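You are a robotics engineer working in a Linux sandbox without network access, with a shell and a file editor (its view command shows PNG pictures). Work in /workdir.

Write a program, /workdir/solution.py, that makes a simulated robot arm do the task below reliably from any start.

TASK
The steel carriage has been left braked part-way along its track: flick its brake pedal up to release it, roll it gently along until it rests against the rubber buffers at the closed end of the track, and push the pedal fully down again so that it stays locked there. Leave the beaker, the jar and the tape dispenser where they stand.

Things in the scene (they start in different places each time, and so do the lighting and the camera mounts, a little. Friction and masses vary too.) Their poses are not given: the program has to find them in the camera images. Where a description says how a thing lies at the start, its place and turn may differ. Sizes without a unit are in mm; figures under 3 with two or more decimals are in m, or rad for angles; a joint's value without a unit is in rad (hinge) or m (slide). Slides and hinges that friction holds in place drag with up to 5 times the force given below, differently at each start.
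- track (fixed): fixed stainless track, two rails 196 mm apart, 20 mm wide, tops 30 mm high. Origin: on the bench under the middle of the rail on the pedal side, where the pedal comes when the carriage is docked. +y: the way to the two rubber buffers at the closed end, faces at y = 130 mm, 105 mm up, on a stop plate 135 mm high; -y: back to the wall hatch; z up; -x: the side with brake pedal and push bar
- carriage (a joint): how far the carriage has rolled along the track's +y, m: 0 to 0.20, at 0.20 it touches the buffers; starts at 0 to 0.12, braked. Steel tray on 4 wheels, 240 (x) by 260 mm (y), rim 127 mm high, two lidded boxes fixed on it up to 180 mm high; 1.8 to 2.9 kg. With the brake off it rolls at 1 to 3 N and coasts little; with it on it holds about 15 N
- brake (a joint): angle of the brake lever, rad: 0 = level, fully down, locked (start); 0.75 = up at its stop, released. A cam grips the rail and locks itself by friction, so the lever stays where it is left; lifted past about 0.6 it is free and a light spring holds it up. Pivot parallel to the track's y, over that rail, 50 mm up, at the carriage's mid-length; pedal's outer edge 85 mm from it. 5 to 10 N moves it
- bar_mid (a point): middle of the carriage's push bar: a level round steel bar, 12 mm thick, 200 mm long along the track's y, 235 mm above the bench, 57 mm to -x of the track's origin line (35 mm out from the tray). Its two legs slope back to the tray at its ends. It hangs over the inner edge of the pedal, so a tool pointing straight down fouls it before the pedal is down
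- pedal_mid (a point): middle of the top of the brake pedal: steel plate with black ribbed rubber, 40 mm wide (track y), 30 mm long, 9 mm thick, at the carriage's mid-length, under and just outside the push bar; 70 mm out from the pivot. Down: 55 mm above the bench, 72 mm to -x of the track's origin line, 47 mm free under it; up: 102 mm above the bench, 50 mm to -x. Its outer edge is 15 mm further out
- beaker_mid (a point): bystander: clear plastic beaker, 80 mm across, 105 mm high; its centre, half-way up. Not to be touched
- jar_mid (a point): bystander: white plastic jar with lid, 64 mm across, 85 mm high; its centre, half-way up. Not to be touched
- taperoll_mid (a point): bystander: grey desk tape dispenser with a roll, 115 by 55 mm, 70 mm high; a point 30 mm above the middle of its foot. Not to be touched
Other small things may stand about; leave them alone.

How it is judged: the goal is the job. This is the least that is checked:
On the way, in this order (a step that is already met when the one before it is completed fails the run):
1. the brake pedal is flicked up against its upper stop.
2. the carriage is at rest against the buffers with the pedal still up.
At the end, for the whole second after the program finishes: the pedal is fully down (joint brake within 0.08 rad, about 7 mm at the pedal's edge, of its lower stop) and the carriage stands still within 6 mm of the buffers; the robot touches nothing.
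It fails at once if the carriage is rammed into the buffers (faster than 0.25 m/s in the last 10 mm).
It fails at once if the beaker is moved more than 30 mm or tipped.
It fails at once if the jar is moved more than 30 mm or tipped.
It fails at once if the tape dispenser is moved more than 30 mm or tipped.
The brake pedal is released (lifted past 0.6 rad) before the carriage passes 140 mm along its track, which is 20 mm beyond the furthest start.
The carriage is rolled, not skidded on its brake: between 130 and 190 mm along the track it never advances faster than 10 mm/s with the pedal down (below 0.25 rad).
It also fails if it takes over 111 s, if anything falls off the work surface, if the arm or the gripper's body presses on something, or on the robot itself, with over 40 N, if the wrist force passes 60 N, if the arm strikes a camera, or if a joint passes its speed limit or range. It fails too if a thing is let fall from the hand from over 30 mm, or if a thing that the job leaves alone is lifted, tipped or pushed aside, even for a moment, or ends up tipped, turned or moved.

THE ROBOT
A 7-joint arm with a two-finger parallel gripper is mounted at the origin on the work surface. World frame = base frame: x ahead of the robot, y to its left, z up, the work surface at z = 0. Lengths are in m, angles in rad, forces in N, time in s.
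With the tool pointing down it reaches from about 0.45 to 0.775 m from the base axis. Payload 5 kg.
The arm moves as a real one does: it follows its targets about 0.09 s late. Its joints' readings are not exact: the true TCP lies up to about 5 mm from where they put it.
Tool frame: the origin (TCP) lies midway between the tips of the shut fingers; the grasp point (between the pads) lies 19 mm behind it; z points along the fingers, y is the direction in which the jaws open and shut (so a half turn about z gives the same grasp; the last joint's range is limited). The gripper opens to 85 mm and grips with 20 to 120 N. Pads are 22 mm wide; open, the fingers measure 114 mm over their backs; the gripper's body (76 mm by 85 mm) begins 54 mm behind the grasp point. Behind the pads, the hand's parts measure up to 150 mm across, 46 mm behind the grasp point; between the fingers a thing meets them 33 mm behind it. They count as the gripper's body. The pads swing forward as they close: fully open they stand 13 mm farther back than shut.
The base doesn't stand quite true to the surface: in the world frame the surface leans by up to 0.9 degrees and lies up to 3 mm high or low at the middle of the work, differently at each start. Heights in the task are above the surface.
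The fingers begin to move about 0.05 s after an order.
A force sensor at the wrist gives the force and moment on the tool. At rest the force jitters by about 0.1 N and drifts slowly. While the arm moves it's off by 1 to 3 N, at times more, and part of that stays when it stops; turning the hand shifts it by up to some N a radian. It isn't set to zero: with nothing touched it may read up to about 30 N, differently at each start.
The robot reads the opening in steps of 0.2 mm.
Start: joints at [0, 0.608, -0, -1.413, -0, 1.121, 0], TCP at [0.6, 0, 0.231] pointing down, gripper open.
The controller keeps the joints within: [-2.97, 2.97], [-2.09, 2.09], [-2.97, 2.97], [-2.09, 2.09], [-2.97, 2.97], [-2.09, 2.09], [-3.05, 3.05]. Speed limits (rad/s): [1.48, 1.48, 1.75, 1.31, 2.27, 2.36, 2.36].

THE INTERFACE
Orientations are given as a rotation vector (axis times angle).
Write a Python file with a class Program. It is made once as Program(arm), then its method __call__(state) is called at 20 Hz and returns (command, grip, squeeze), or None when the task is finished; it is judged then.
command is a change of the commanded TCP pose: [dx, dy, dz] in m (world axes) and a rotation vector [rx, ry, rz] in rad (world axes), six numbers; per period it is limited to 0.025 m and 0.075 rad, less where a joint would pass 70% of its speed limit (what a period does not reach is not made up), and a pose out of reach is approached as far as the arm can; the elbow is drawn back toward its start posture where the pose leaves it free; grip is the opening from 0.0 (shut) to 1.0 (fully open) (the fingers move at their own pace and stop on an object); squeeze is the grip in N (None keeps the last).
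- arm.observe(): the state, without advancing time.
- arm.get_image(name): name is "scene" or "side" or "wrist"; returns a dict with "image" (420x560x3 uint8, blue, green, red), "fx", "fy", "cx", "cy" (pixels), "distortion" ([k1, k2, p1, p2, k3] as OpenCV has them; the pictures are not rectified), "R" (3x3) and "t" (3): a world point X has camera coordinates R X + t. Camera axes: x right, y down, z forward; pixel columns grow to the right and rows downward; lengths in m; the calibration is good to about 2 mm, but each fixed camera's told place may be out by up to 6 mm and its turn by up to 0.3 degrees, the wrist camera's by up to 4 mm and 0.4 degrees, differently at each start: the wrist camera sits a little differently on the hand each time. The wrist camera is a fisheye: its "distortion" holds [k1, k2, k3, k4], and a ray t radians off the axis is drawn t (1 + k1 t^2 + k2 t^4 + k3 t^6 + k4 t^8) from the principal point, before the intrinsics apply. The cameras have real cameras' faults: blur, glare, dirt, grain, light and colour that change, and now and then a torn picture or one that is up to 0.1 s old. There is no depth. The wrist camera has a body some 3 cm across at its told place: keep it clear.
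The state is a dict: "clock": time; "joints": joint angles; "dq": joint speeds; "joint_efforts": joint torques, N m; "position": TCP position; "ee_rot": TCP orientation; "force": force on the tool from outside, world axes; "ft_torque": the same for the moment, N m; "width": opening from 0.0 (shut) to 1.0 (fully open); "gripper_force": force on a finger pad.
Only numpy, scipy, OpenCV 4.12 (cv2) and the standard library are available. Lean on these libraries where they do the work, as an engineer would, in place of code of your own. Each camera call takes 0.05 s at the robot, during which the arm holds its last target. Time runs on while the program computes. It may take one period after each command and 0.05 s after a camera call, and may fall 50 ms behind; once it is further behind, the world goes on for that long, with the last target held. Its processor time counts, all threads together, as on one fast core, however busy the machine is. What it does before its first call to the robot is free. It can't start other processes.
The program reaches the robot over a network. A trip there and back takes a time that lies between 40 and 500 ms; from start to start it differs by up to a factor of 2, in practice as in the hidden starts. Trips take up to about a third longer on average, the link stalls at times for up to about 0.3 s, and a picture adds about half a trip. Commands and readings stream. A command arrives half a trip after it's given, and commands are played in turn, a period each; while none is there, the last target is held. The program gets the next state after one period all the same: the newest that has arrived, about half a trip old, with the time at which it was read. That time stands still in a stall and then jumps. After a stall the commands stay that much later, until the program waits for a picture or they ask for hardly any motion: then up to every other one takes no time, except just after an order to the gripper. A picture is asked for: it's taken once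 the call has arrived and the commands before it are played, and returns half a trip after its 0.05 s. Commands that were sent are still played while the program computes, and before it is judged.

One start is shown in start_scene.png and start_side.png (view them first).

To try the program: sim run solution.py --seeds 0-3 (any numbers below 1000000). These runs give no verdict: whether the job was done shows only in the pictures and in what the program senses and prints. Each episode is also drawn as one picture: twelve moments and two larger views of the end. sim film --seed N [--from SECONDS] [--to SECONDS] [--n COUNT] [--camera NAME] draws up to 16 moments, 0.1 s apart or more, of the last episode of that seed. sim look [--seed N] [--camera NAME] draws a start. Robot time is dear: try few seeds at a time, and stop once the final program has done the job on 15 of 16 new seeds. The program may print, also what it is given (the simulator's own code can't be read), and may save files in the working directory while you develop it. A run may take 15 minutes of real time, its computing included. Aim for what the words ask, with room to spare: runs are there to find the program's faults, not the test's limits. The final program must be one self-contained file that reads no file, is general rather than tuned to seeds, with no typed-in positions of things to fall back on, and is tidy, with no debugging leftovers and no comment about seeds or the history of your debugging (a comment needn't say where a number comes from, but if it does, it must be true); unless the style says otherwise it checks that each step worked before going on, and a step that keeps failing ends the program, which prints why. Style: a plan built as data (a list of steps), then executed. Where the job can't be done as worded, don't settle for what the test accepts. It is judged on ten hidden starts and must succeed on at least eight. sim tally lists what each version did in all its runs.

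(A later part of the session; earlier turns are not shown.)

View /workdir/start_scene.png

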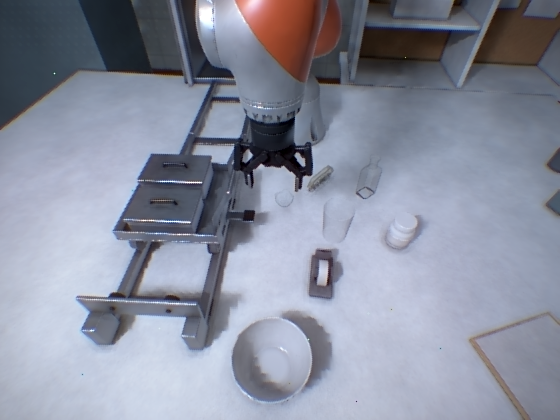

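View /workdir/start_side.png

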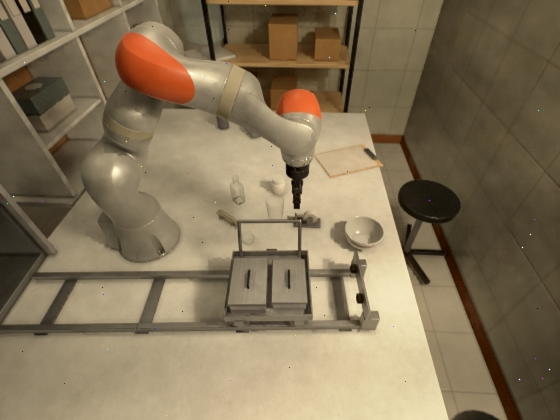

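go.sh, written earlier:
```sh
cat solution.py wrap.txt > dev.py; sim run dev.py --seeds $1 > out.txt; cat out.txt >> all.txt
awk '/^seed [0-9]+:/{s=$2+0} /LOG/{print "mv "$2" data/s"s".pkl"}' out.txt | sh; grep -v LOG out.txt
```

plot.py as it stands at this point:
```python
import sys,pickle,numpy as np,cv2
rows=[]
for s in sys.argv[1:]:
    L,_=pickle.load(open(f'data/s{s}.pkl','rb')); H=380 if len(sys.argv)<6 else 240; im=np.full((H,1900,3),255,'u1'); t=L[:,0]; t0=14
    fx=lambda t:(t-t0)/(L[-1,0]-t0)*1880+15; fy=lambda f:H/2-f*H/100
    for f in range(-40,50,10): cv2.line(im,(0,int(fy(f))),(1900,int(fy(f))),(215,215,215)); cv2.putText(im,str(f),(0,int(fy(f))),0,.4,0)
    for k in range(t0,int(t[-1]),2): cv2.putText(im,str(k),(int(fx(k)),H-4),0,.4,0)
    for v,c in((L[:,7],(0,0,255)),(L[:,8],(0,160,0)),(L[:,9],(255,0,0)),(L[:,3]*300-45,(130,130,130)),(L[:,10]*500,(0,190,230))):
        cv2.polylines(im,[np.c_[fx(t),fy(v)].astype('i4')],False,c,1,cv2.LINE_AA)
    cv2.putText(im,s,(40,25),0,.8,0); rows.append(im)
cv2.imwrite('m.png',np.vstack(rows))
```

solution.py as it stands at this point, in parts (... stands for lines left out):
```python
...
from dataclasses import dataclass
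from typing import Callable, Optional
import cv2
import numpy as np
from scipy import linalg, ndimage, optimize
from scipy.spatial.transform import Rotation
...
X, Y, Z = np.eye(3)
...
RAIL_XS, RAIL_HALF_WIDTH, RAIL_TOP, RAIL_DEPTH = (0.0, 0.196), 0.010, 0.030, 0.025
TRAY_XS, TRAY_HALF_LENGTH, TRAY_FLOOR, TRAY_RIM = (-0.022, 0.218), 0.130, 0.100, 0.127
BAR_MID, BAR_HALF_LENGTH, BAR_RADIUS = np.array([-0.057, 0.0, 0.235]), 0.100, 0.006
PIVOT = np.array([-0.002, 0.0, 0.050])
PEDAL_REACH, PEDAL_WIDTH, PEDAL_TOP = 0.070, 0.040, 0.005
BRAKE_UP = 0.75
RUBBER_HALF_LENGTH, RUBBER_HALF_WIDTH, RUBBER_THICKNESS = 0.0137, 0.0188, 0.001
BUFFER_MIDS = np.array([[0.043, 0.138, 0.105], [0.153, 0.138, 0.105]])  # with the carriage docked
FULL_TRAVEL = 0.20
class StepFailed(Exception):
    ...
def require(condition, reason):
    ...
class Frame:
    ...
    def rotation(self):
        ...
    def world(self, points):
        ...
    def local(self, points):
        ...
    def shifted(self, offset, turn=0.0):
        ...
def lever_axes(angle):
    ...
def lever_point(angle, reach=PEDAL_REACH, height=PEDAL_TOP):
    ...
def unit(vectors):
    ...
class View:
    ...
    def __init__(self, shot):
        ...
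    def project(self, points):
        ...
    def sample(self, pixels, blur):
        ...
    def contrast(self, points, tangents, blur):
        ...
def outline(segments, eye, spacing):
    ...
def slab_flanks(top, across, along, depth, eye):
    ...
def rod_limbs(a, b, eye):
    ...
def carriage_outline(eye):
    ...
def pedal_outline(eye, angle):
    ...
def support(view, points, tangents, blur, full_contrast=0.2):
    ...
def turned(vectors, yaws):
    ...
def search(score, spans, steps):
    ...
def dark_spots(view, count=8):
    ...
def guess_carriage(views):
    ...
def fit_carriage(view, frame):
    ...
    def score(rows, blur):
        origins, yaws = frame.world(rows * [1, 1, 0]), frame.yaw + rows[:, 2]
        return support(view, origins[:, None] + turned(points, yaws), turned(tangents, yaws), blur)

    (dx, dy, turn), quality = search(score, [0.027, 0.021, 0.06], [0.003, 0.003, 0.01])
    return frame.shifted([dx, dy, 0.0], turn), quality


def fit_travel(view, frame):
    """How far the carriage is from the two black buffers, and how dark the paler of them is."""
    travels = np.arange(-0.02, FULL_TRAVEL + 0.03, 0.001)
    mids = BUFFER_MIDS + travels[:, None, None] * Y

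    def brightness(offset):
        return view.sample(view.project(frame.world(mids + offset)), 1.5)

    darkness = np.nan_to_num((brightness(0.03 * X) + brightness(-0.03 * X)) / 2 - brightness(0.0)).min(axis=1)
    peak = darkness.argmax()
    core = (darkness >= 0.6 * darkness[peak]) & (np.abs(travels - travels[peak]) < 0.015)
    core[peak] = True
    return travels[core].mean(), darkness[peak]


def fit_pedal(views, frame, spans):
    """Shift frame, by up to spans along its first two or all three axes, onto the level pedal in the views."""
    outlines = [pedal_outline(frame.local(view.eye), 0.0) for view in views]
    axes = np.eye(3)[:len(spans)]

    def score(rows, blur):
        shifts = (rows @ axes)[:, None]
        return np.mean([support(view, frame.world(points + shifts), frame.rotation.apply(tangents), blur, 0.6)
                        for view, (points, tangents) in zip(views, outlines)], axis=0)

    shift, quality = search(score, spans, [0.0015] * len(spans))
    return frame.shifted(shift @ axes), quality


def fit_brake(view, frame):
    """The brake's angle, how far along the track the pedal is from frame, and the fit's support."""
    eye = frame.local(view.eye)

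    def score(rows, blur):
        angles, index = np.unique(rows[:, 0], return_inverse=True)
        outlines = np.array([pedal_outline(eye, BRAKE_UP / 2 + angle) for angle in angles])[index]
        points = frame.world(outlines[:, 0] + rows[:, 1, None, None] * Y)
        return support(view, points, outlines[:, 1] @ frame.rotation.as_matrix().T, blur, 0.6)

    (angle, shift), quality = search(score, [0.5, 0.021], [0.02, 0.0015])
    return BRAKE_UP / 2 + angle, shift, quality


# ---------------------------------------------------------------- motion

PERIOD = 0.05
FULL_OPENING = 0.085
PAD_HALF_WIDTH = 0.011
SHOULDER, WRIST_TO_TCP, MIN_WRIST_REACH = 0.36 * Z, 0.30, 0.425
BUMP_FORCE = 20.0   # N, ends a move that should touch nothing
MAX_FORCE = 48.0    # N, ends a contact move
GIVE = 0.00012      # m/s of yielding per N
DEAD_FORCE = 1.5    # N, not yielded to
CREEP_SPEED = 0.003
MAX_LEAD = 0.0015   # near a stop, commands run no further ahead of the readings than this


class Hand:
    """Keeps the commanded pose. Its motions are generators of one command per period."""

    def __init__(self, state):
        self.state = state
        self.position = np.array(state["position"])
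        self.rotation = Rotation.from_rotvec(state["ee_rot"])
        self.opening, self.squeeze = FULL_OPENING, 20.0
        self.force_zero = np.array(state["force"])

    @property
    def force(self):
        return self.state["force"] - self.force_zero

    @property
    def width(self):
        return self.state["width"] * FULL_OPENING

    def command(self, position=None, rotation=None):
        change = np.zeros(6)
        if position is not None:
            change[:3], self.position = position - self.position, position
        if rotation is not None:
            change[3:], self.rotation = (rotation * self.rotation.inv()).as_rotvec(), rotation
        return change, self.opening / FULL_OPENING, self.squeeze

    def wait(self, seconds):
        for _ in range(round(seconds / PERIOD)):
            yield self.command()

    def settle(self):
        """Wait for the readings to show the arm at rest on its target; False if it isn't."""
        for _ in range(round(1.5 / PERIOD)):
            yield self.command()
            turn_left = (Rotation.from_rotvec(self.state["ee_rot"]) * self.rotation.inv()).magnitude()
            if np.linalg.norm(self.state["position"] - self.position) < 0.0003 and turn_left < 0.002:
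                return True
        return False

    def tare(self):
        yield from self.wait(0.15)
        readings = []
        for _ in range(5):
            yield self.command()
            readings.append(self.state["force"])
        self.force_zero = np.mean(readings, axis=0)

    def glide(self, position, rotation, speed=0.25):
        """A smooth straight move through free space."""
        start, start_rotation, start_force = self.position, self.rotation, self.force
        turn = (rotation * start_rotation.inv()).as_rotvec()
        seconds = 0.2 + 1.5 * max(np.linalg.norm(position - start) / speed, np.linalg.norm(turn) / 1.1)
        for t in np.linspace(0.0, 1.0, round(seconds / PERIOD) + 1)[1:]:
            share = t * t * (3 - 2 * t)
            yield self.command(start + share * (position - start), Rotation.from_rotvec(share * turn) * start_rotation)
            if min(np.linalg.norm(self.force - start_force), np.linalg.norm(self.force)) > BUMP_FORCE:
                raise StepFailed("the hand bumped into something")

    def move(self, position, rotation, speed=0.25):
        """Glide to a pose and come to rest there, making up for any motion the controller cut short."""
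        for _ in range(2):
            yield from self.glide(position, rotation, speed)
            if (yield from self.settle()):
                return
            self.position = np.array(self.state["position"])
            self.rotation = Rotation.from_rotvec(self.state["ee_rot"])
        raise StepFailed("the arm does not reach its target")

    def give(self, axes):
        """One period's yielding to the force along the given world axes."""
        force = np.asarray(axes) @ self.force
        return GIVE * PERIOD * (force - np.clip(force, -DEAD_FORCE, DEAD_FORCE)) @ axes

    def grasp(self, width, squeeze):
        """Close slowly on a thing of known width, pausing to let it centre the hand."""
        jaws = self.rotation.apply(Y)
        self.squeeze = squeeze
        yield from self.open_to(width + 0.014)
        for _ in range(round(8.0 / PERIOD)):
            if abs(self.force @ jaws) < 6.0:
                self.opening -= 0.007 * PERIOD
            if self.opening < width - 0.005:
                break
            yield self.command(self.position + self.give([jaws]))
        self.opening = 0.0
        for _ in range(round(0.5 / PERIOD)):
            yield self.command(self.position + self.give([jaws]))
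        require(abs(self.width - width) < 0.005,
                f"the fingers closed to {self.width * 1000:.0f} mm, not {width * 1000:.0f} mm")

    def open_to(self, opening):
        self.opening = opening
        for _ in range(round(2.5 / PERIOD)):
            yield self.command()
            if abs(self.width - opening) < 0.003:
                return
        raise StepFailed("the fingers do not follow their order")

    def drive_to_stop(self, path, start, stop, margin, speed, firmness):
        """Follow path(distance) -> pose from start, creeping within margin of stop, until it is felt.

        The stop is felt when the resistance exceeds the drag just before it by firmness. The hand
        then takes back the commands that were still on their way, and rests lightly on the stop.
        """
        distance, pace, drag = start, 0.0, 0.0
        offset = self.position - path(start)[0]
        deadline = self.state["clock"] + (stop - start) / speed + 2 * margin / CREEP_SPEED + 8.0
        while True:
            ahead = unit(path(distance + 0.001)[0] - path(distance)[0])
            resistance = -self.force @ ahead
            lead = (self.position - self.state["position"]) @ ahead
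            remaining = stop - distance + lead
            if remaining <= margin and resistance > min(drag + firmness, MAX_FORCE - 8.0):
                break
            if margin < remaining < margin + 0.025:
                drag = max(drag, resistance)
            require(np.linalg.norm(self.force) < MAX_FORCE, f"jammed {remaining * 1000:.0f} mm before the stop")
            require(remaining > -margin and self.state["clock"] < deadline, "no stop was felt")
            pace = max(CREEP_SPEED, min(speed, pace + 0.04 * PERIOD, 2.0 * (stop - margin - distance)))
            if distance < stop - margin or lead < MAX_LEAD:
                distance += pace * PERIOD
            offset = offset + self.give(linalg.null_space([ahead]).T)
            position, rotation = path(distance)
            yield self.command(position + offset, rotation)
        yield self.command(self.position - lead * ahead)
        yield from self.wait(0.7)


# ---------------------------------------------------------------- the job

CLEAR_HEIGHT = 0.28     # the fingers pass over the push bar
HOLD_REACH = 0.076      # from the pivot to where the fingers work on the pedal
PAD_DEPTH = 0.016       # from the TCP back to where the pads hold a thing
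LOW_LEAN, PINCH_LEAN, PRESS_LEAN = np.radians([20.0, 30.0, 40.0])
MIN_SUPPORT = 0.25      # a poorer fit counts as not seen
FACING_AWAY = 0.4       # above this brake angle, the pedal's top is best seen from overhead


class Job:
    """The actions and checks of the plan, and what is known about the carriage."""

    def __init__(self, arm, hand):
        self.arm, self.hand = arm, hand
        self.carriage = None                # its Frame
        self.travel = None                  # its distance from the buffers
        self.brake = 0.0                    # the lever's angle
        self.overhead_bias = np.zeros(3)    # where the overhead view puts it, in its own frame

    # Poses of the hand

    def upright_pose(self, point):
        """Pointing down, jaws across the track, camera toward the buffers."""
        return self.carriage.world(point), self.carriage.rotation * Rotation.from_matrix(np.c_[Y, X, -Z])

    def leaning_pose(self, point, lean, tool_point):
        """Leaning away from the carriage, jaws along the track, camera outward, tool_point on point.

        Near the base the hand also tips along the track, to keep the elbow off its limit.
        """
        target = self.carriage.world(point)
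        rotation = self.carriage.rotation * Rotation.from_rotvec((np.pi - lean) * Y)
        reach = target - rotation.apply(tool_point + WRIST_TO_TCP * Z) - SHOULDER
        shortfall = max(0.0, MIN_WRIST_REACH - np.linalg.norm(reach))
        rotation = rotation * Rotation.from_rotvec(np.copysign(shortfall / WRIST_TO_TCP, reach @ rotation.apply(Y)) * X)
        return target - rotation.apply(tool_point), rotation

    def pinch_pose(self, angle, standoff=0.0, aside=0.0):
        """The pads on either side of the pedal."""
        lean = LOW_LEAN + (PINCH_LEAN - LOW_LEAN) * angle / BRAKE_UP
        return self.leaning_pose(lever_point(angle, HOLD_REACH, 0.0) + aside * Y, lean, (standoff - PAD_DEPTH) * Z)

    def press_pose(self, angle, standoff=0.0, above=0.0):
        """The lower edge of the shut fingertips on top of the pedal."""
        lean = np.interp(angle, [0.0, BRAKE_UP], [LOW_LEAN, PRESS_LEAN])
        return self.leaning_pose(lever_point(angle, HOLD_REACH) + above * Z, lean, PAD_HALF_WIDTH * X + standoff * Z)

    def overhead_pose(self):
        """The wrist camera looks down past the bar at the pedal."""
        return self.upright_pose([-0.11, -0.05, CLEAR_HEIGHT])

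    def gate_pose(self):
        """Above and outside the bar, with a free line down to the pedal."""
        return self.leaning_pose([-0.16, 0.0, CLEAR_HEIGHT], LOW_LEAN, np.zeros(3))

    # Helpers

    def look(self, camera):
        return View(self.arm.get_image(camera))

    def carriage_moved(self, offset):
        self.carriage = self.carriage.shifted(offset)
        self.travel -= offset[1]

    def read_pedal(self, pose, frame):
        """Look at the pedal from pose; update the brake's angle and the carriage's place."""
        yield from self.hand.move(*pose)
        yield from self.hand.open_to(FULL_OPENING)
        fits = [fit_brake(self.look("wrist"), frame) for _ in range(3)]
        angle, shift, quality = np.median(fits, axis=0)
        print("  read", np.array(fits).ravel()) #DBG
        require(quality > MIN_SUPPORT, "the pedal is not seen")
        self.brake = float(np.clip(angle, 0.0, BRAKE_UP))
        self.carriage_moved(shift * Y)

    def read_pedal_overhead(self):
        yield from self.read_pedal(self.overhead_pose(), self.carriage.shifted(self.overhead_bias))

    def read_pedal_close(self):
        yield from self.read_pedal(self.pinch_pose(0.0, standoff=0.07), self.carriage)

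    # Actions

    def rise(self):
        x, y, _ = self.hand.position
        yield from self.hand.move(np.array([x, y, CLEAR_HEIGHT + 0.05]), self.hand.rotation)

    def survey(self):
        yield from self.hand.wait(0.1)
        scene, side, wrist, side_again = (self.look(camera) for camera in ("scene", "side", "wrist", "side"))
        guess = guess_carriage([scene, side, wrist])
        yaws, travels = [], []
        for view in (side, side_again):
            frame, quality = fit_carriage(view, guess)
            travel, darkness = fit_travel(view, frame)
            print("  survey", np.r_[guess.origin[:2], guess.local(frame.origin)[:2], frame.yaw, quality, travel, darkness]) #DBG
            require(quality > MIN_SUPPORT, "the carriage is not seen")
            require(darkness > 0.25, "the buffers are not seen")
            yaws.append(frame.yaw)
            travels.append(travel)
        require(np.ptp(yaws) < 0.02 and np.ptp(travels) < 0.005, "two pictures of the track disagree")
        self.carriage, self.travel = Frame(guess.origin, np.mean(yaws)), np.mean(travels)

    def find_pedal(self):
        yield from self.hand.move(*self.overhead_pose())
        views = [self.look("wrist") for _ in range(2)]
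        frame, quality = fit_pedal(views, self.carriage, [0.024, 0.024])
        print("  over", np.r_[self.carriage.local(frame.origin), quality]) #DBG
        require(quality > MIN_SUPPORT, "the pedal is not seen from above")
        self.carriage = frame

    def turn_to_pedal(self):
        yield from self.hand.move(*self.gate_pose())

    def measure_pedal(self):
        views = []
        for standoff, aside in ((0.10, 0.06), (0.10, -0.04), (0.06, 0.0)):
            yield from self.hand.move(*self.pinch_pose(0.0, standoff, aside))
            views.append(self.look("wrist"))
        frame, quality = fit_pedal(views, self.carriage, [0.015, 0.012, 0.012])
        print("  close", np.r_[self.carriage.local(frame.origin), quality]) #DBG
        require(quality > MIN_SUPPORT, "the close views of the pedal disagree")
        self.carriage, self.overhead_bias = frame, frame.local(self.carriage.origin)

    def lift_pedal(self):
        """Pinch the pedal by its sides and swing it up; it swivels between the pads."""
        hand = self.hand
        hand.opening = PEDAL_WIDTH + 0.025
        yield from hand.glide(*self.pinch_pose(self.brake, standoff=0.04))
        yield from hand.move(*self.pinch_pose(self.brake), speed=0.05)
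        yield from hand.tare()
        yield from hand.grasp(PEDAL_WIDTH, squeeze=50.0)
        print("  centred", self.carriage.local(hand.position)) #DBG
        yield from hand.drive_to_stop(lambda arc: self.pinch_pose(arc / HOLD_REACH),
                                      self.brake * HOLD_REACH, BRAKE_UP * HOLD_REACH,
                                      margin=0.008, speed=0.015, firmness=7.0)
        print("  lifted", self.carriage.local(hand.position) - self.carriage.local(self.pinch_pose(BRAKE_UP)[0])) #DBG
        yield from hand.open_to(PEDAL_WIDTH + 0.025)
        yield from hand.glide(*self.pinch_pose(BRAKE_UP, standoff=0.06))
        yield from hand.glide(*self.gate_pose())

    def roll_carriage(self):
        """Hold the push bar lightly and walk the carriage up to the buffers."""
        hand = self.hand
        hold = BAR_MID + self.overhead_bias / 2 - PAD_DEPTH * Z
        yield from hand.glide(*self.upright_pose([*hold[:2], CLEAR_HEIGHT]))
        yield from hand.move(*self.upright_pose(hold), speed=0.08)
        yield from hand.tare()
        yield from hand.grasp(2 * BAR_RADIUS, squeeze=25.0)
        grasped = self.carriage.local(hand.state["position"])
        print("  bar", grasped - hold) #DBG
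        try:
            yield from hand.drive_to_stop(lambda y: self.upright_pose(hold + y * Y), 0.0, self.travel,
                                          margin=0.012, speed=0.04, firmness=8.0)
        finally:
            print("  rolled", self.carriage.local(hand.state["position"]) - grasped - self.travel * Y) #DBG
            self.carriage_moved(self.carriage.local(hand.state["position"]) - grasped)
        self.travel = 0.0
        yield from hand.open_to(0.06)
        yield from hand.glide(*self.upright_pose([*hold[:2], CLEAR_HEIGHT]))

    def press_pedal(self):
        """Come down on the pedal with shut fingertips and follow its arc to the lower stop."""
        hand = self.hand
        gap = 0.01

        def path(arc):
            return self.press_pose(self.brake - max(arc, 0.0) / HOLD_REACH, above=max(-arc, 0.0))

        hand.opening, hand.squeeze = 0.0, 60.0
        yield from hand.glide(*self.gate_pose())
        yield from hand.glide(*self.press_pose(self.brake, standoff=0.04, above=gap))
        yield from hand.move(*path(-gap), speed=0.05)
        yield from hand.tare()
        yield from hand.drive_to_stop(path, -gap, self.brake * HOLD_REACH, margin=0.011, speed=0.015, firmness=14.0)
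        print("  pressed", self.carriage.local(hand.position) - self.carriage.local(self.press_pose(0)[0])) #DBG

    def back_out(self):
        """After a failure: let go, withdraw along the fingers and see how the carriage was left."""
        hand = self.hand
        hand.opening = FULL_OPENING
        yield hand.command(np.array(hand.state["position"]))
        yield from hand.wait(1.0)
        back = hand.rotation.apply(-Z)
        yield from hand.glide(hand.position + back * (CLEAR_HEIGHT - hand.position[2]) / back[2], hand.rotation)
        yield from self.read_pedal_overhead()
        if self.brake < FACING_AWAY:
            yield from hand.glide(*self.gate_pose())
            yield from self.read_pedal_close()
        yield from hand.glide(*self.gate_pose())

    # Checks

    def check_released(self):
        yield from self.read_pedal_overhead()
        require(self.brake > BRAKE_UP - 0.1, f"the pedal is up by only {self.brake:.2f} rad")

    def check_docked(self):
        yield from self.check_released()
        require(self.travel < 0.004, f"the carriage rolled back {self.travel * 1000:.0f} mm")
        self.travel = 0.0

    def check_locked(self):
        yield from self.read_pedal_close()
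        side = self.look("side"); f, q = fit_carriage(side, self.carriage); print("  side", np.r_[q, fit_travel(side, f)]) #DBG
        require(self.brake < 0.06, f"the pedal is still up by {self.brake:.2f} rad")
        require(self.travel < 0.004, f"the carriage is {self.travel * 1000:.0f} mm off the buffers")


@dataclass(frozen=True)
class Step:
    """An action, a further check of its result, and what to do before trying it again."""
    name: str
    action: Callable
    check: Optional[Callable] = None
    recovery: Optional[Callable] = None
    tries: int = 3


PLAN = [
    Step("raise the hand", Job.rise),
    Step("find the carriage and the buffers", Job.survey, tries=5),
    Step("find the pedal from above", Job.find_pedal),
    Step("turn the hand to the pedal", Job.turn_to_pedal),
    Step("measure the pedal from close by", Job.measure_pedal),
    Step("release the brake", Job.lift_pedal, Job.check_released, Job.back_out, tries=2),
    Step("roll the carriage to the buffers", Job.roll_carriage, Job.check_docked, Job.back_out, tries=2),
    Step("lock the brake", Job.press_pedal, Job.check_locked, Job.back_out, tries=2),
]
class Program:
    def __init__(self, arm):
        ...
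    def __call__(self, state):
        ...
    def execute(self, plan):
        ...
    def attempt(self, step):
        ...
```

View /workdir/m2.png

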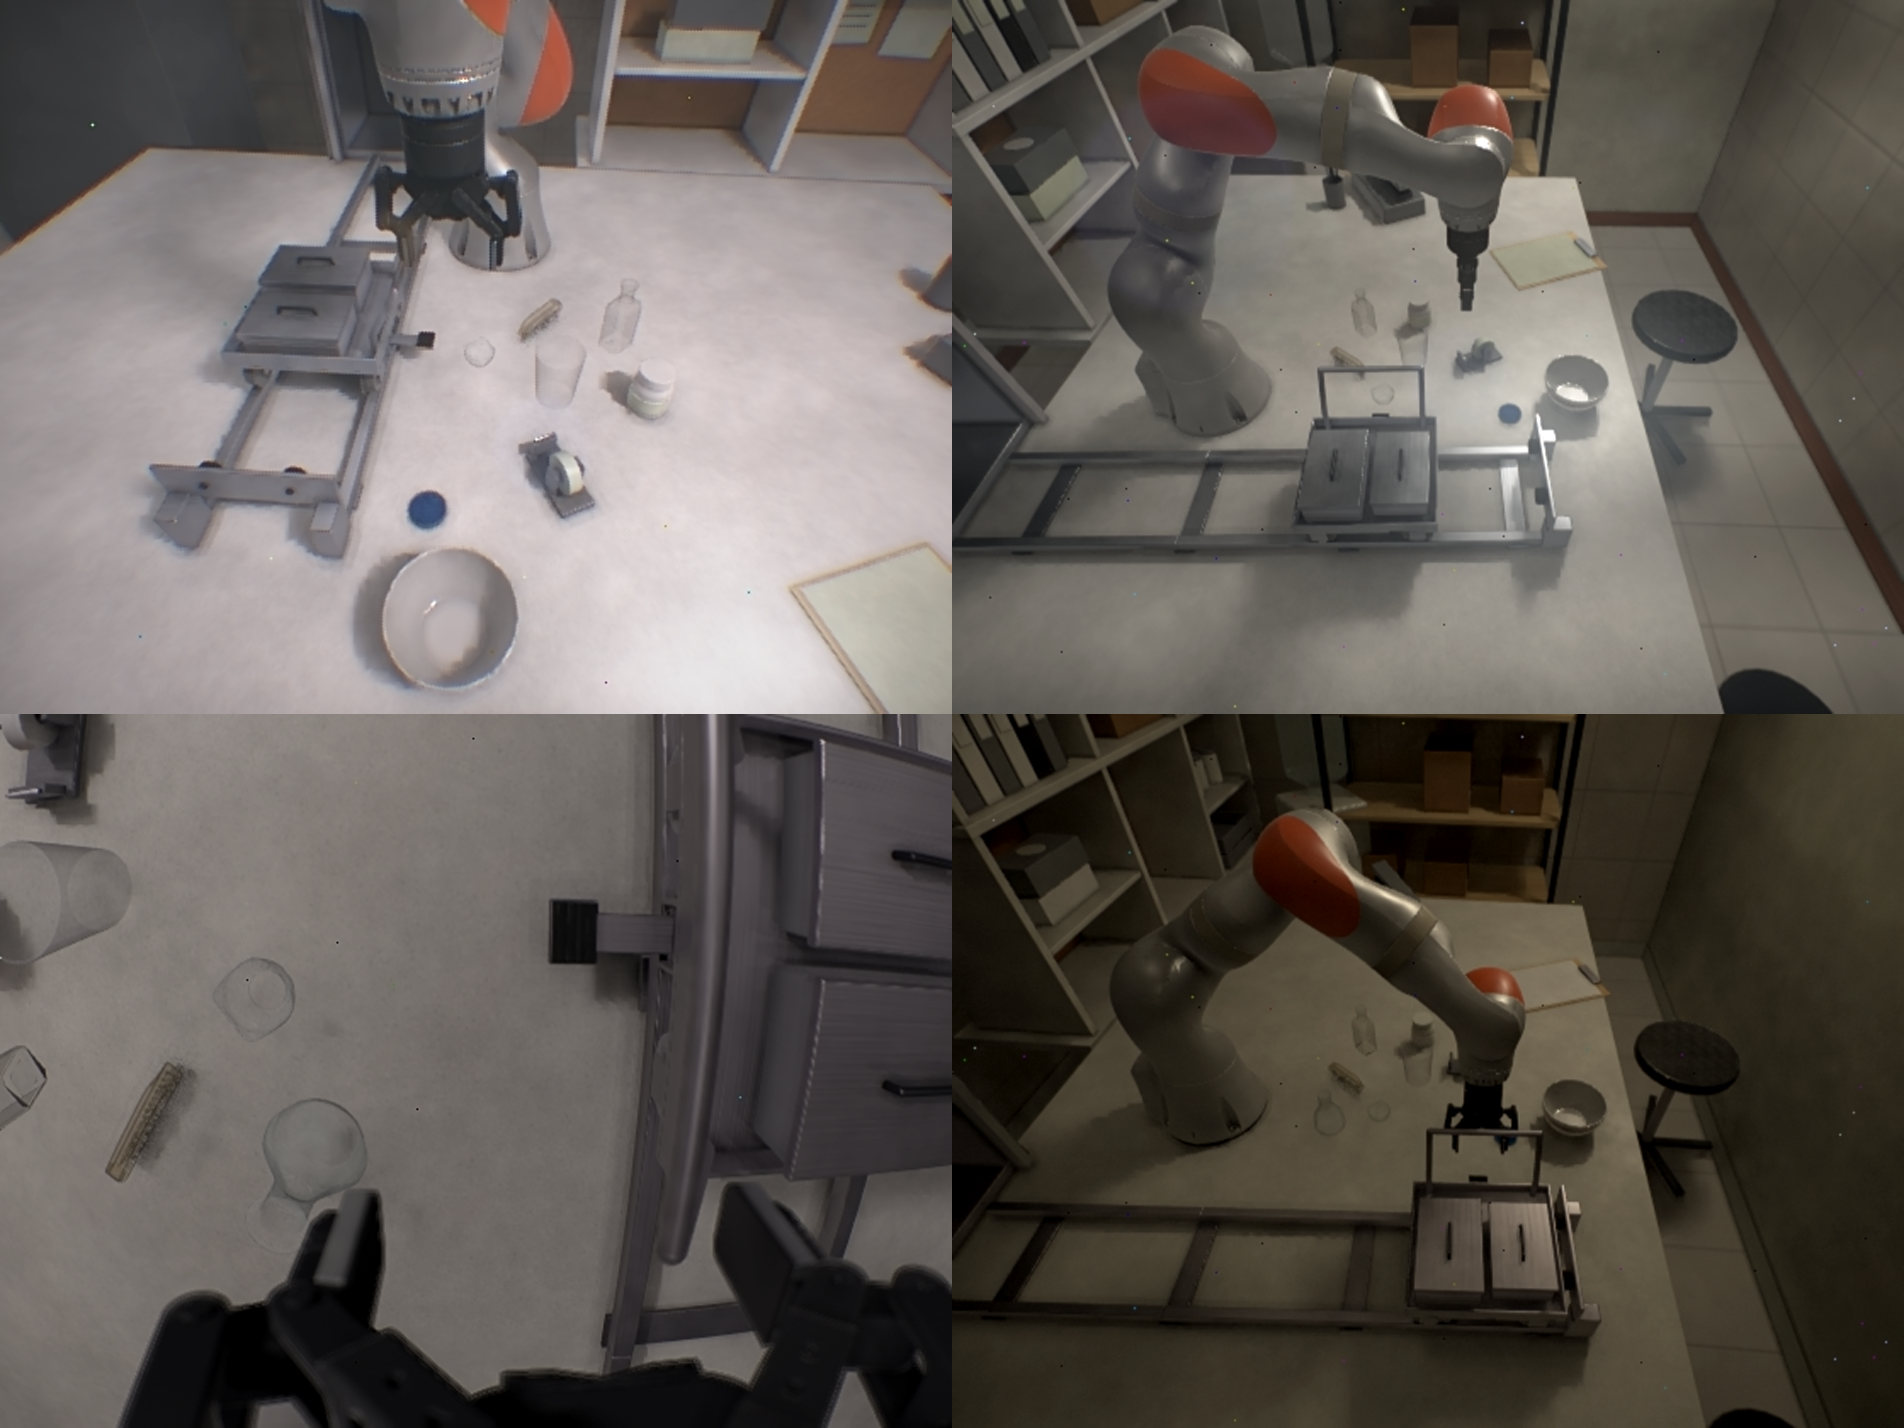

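```bash
cd /workdir; python3 - <<'E'
s=open('solution.py').read()
def rep(a,b):
    global s
    assert s.count(a)==1,a
    s=s.replace(a,b)
def between(a,b,new):
    global s
    s=s[:s.index(a)]+new+s[s.index(b):]
between('def fit_travel','def fit_pedal','''def fit_travel(sightings):
    """How far the carriage is from the two black buffers, and how dark they show.

    Each sighting is a view and the carriage's frame in it; they are pooled, as glare may blind one.
    """
    travels = np.arange(0.03, FULL_TRAVEL + 0.03, 0.001)
    mids = BUFFER_MIDS + travels[:, None, None] * Y
    profiles = []
    for view, frame in sightings:
        left, middle, right = (view.sample(view.project(frame.world(mids + x * X)), 1.5) for x in (-0.03, 0.0, 0.03))
        profiles.append(np.nan_to_num((left + right) / 2 - middle).min(axis=1).clip(0.0))
    darkness = np.mean(profiles, axis=0)
    peak = darkness.argmax()
    core = (darkness >= 0.6 * darkness[peak]) & (np.abs(travels - travels[peak]) < 0.025)
    return travels[core].mean(), darkness[peak]


''')
between('    def survey','    def find_pedal','''    def survey(self):
        yield from self.hand.wait(0.1)
        scene, side, wrist, side_again = (self.look(camera) for camera in ("scene", "side", "wrist", "side"))
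        guess = guess_carriage([scene, side, wrist])
        frames, qualities = zip(*(fit_carriage(view, guess) for view in (side, side_again)))
        yaws = [frame.yaw for frame in frames]
        print("  survey", np.r_[guess.origin[:2], guess.local(frames[0].origin)[:2], guess.yaw, yaws, qualities]) #DBG
        require(min(qualities) > MIN_SUPPORT, "the carriage is not seen")
        require(np.ptp(yaws) < 0.02, "two pictures of the track disagree")
        self.carriage = Frame(guess.origin, np.mean(yaws))
        self.side_sightings = list(zip((side, side_again), frames))

''')
rep('''    def turn_to_pedal''','''    def find_buffers(self):
        yield from self.hand.move(*self.lookout_pose())
        sightings = [(self.look("wrist"), self.carriage) for _ in range(2)]
        self.travel, darkness = fit_travel(sightings + self.side_sightings)
        print("  travel", np.r_[self.travel, darkness, fit_travel(sightings), fit_travel(self.side_sightings)]) #DBG
        require(darkness > 0.15, "the buffers are not seen")

    def turn_to_pedal''')
rep('''    def gate_pose''','''    def lookout_pose(self):
        """The wrist camera looks over the carriage at the buffers."""
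        position, rotation = self.upright_pose([0.04, 0.12, CLEAR_HEIGHT + 0.02])
        return position, rotation * Rotation.from_rotvec(0.4 * Y)

    def gate_pose''')
rep('''        self.brake = 0.0  ''','''        self.side_sightings = []            # the side camera's views of it before it was moved
        self.brake = 0.0  ''')
rep('''    Step("find the carriage and the buffers", Job.survey, tries=5),
    Step("find the pedal from above", Job.find_pedal),
''','''    Step("find the carriage", Job.survey, tries=5),
    Step("find the pedal from above", Job.find_pedal),
    Step("find the buffers", Job.find_buffers),
''')
rep("margin=0.011","margin=0.013")
open('solution.py','w').write(s)
E
sh go.sh 28-29; sh go.sh 4-4; python3 plot.py 28 29 4 35; python3 - <<'E'
import pickle,cv2,numpy as np
cv2.imwrite('m2.png',np.hstack([pickle.load(open(f'data/s{s}.pkl','rb'))[1][6][1]['image'] for s in(28,29,4)]))
E
```

View /workdir/m.png

View /workdir/m2.png

```text
seed 28: stopped at 76.57 s: the program stopped with an error, or used up its computing time (76.57 s, 1.2 s of it while the program computed)
  peaks (forces smoothed over 0.04 s; joint_speed as a share of its limit): {'wrist_N': 23.74, 'joint_speed': 0.53}
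  printed:
    Traceback (most recent call last):
      File "/workdir/dev.py", line 695, in __call__
        r=super().__call__(st); h=s.job.hand; c=s.job.carriage
      File "/workdir/dev.py", line 662, in __call__
        return next(self.commands, None)
      File "/workdir/dev.py", line 666, in execute
        if not (yield from self.attempt(step)):
                ^^^^^^^^^^^^^^^^^^^^^^^^^^^^^
      File "/workdir/dev.py", line 677, in attempt
        yield from part(self.job)
      File "/workdir/dev.py", line 627, in check_locked
        side = self.look("side"); f, q = fit_carriage(side, self.carriage); print("  side", np.r_[q, fit_travel(side, f)]) #DBG
                                                                                                     ~~~~~~~~~~^^^^^^^^^
    TypeError: fit_travel() takes 1 positional argument but 2 were given
      survey [ 0.476  -0.1468  0.0102 -0.0038 -1.6406 -1.6729 -1.6716  0.5299  0.5293]
      over [0.0052 0.0029 0.     0.2541]
      travel [0.1965 0.4517 0.188  0.3982 0.1985 0.725 ]
      close [ 0.0008 -0.0058 -0.0023  0.4098]
      centred [-0.0725  0.0005  0.035 ]
      lifted [0.0007 0.0005 0.0006]
      read [ 0.7444 -0.0023  0.2735  0.7457 -0.0024  0.2669  0.7454 -0.0024  0.27  ]
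      bar [0.0025 0.     0.0001]
      rolled [-0.0013 -0.0026  0.0009]
      read [ 0.7362  0.      0.363   0.7363 -0.      0.3667  0.7362 -0.0001  0.3662]
      pressed [-0.0001 -0.0001 -0.002 ]
      read [-0.0124 -0.0005  0.4197 -0.0123 -0.0005  0.4217 -0.0121 -0.0005  0.422 ]
seed 29: stopped at 79.13 s: the program stopped with an error, or used up its computing time (79.13 s, 1.05 s of it while the program computed)
  peaks (forces smoothed over 0.04 s; joint_speed as a share of its limit): {'wrist_N': 26.66, 'joint_speed': 0.52}
  printed:
    Traceback (most recent call last):
      File "/workdir/dev.py", line 695, in __call__
        r=super().__call__(st); h=s.job.hand; c=s.job.carriage
      File "/workdir/dev.py", line 662, in __call__
        return next(self.commands, None)
      File "/workdir/dev.py", line 666, in execute
        if not (yield from self.attempt(step)):
                ^^^^^^^^^^^^^^^^^^^^^^^^^^^^^
      File "/workdir/dev.py", line 677, in attempt
        yield from part(self.job)
      File "/workdir/dev.py", line 627, in check_locked
        side = self.look("side"); f, q = fit_carriage(side, self.carriage); print("  side", np.r_[q, fit_travel(side, f)]) #DBG
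                                                                                                     ~~~~~~~~~~^^^^^^^^^
    TypeError: fit_travel() takes 1 positional argument but 2 were given
      survey [ 0.414  -0.1648  0.0085  0.0009 -1.501  -1.543  -1.543   0.4797  0.4814]
      over [-0.0022 -0.0021  0.      0.8861]
      travel [0.1945 0.813  0.1945 1.6259 0.222  0.1185]
      close [0.0015 0.0007 0.0038 0.7118]
      centred [-0.0725 -0.0006  0.035 ]
      lifted [-0.0002  0.0006  0.0009]
      read [0.7471 0.0003 0.8681 0.7471 0.0002 0.8583 0.7472 0.0003 0.8727]
      bar [-0.0019  0.      0.0001]
      rolled [-0.0034 -0.0093 -0.0007]
      read [ 0.7389  0.0001  0.8637  0.7384 -0.0002  0.8737  0.7393 -0.0002  0.8596]
      pressed [-0.0006 -0.0001 -0.008 ]
      read [ 0.01   -0.0006  0.7773  0.01   -0.0006  0.747   0.0105 -0.0006  0.7821]
seed 28 drawn, picture: /workdir/pics/film_17_28.png
seed 29 drawn, picture: /workdir/pics/film_17_29.png
2 run
seed 4: stopped at 74.18 s: the program stopped with an error, or used up its computing time (74.18 s, 1.08 s of it while the program computed)
  peaks (forces smoothed over 0.04 s; joint_speed as a share of its limit): {'wrist_N': 24.82, 'joint_speed': 0.47}
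  printed:
    Traceback (most recent call last):
      File "/workdir/dev.py", line 695, in __call__
        r=super().__call__(st); h=s.job.hand; c=s.job.carriage
      File "/workdir/dev.py", line 662, in __call__
        return next(self.commands, None)
      File "/workdir/dev.py", line 666, in execute
        if not (yield from self.attempt(step)):
                ^^^^^^^^^^^^^^^^^^^^^^^^^^^^^
      File "/workdir/dev.py", line 677, in attempt
        yield from part(self.job)
      File "/workdir/dev.py", line 627, in check_locked
        side = self.look("side"); f, q = fit_carriage(side, self.carriage); print("  side", np.r_[q, fit_travel(side, f)]) #DBG
                                                                                                     ~~~~~~~~~~^^^^^^^^^
    TypeError: fit_travel() takes 1 positional argument but 2 were given
      survey [ 0.5365 -0.2036  0.0149  0.0016 -1.6755 -1.6264 -1.629   0.5686  0.5608]
      over [0.0019 0.0015 0.     0.8698]
      travel [0.128  1.4567 0.128  1.1156 0.1285 1.9441]
      close [ 0.0034 -0.0022 -0.0029  0.6435]
      centred [-0.0725  0.0003  0.035 ]
      lifted [0.0009 0.0006 0.0005]
      read [ 0.7451 -0.0002  0.7985  0.7459 -0.0002  0.7959  0.7459 -0.0002  0.797 ]
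      bar [ 0.0003 -0.      0.0001]
      rolled [ 0.0026 -0.0008 -0.0015]
      read [0.7413 0.0001 0.8165 0.7412 0.0001 0.8167 0.7411 0.0001 0.815 ]
      pressed [ 0.     -0.     -0.0004]
      read [ 0.0089 -0.0001  0.6516  0.0089 -0.0001  0.6515  0.0089 -0.0001  0.6535]
seed 4 drawn, picture: /workdir/pics/film_18_4.png
1 run
Traceback (most recent call last):
  File "/workdir/plot.py", line 4, in <module>
    L,_=pickle.load(open(f'data/s{s}.pkl','rb')); H=380 if len(sys.argv)<6 else 240; im=np.full((H,1900,3),255,'u1'); t=L[:,0]; t0=14
                    ~~~~^^^^^^^^^^^^^^^^^^^^^^^
FileNotFoundError: [Errno 2] No such file or directory: 'data/s28.pkl'
Traceback (most recent call last):
  File "<stdin>", line 2, in <module>
FileNotFoundError: [Errno 2] No such file or directory: 'data/s28.pkl'
```

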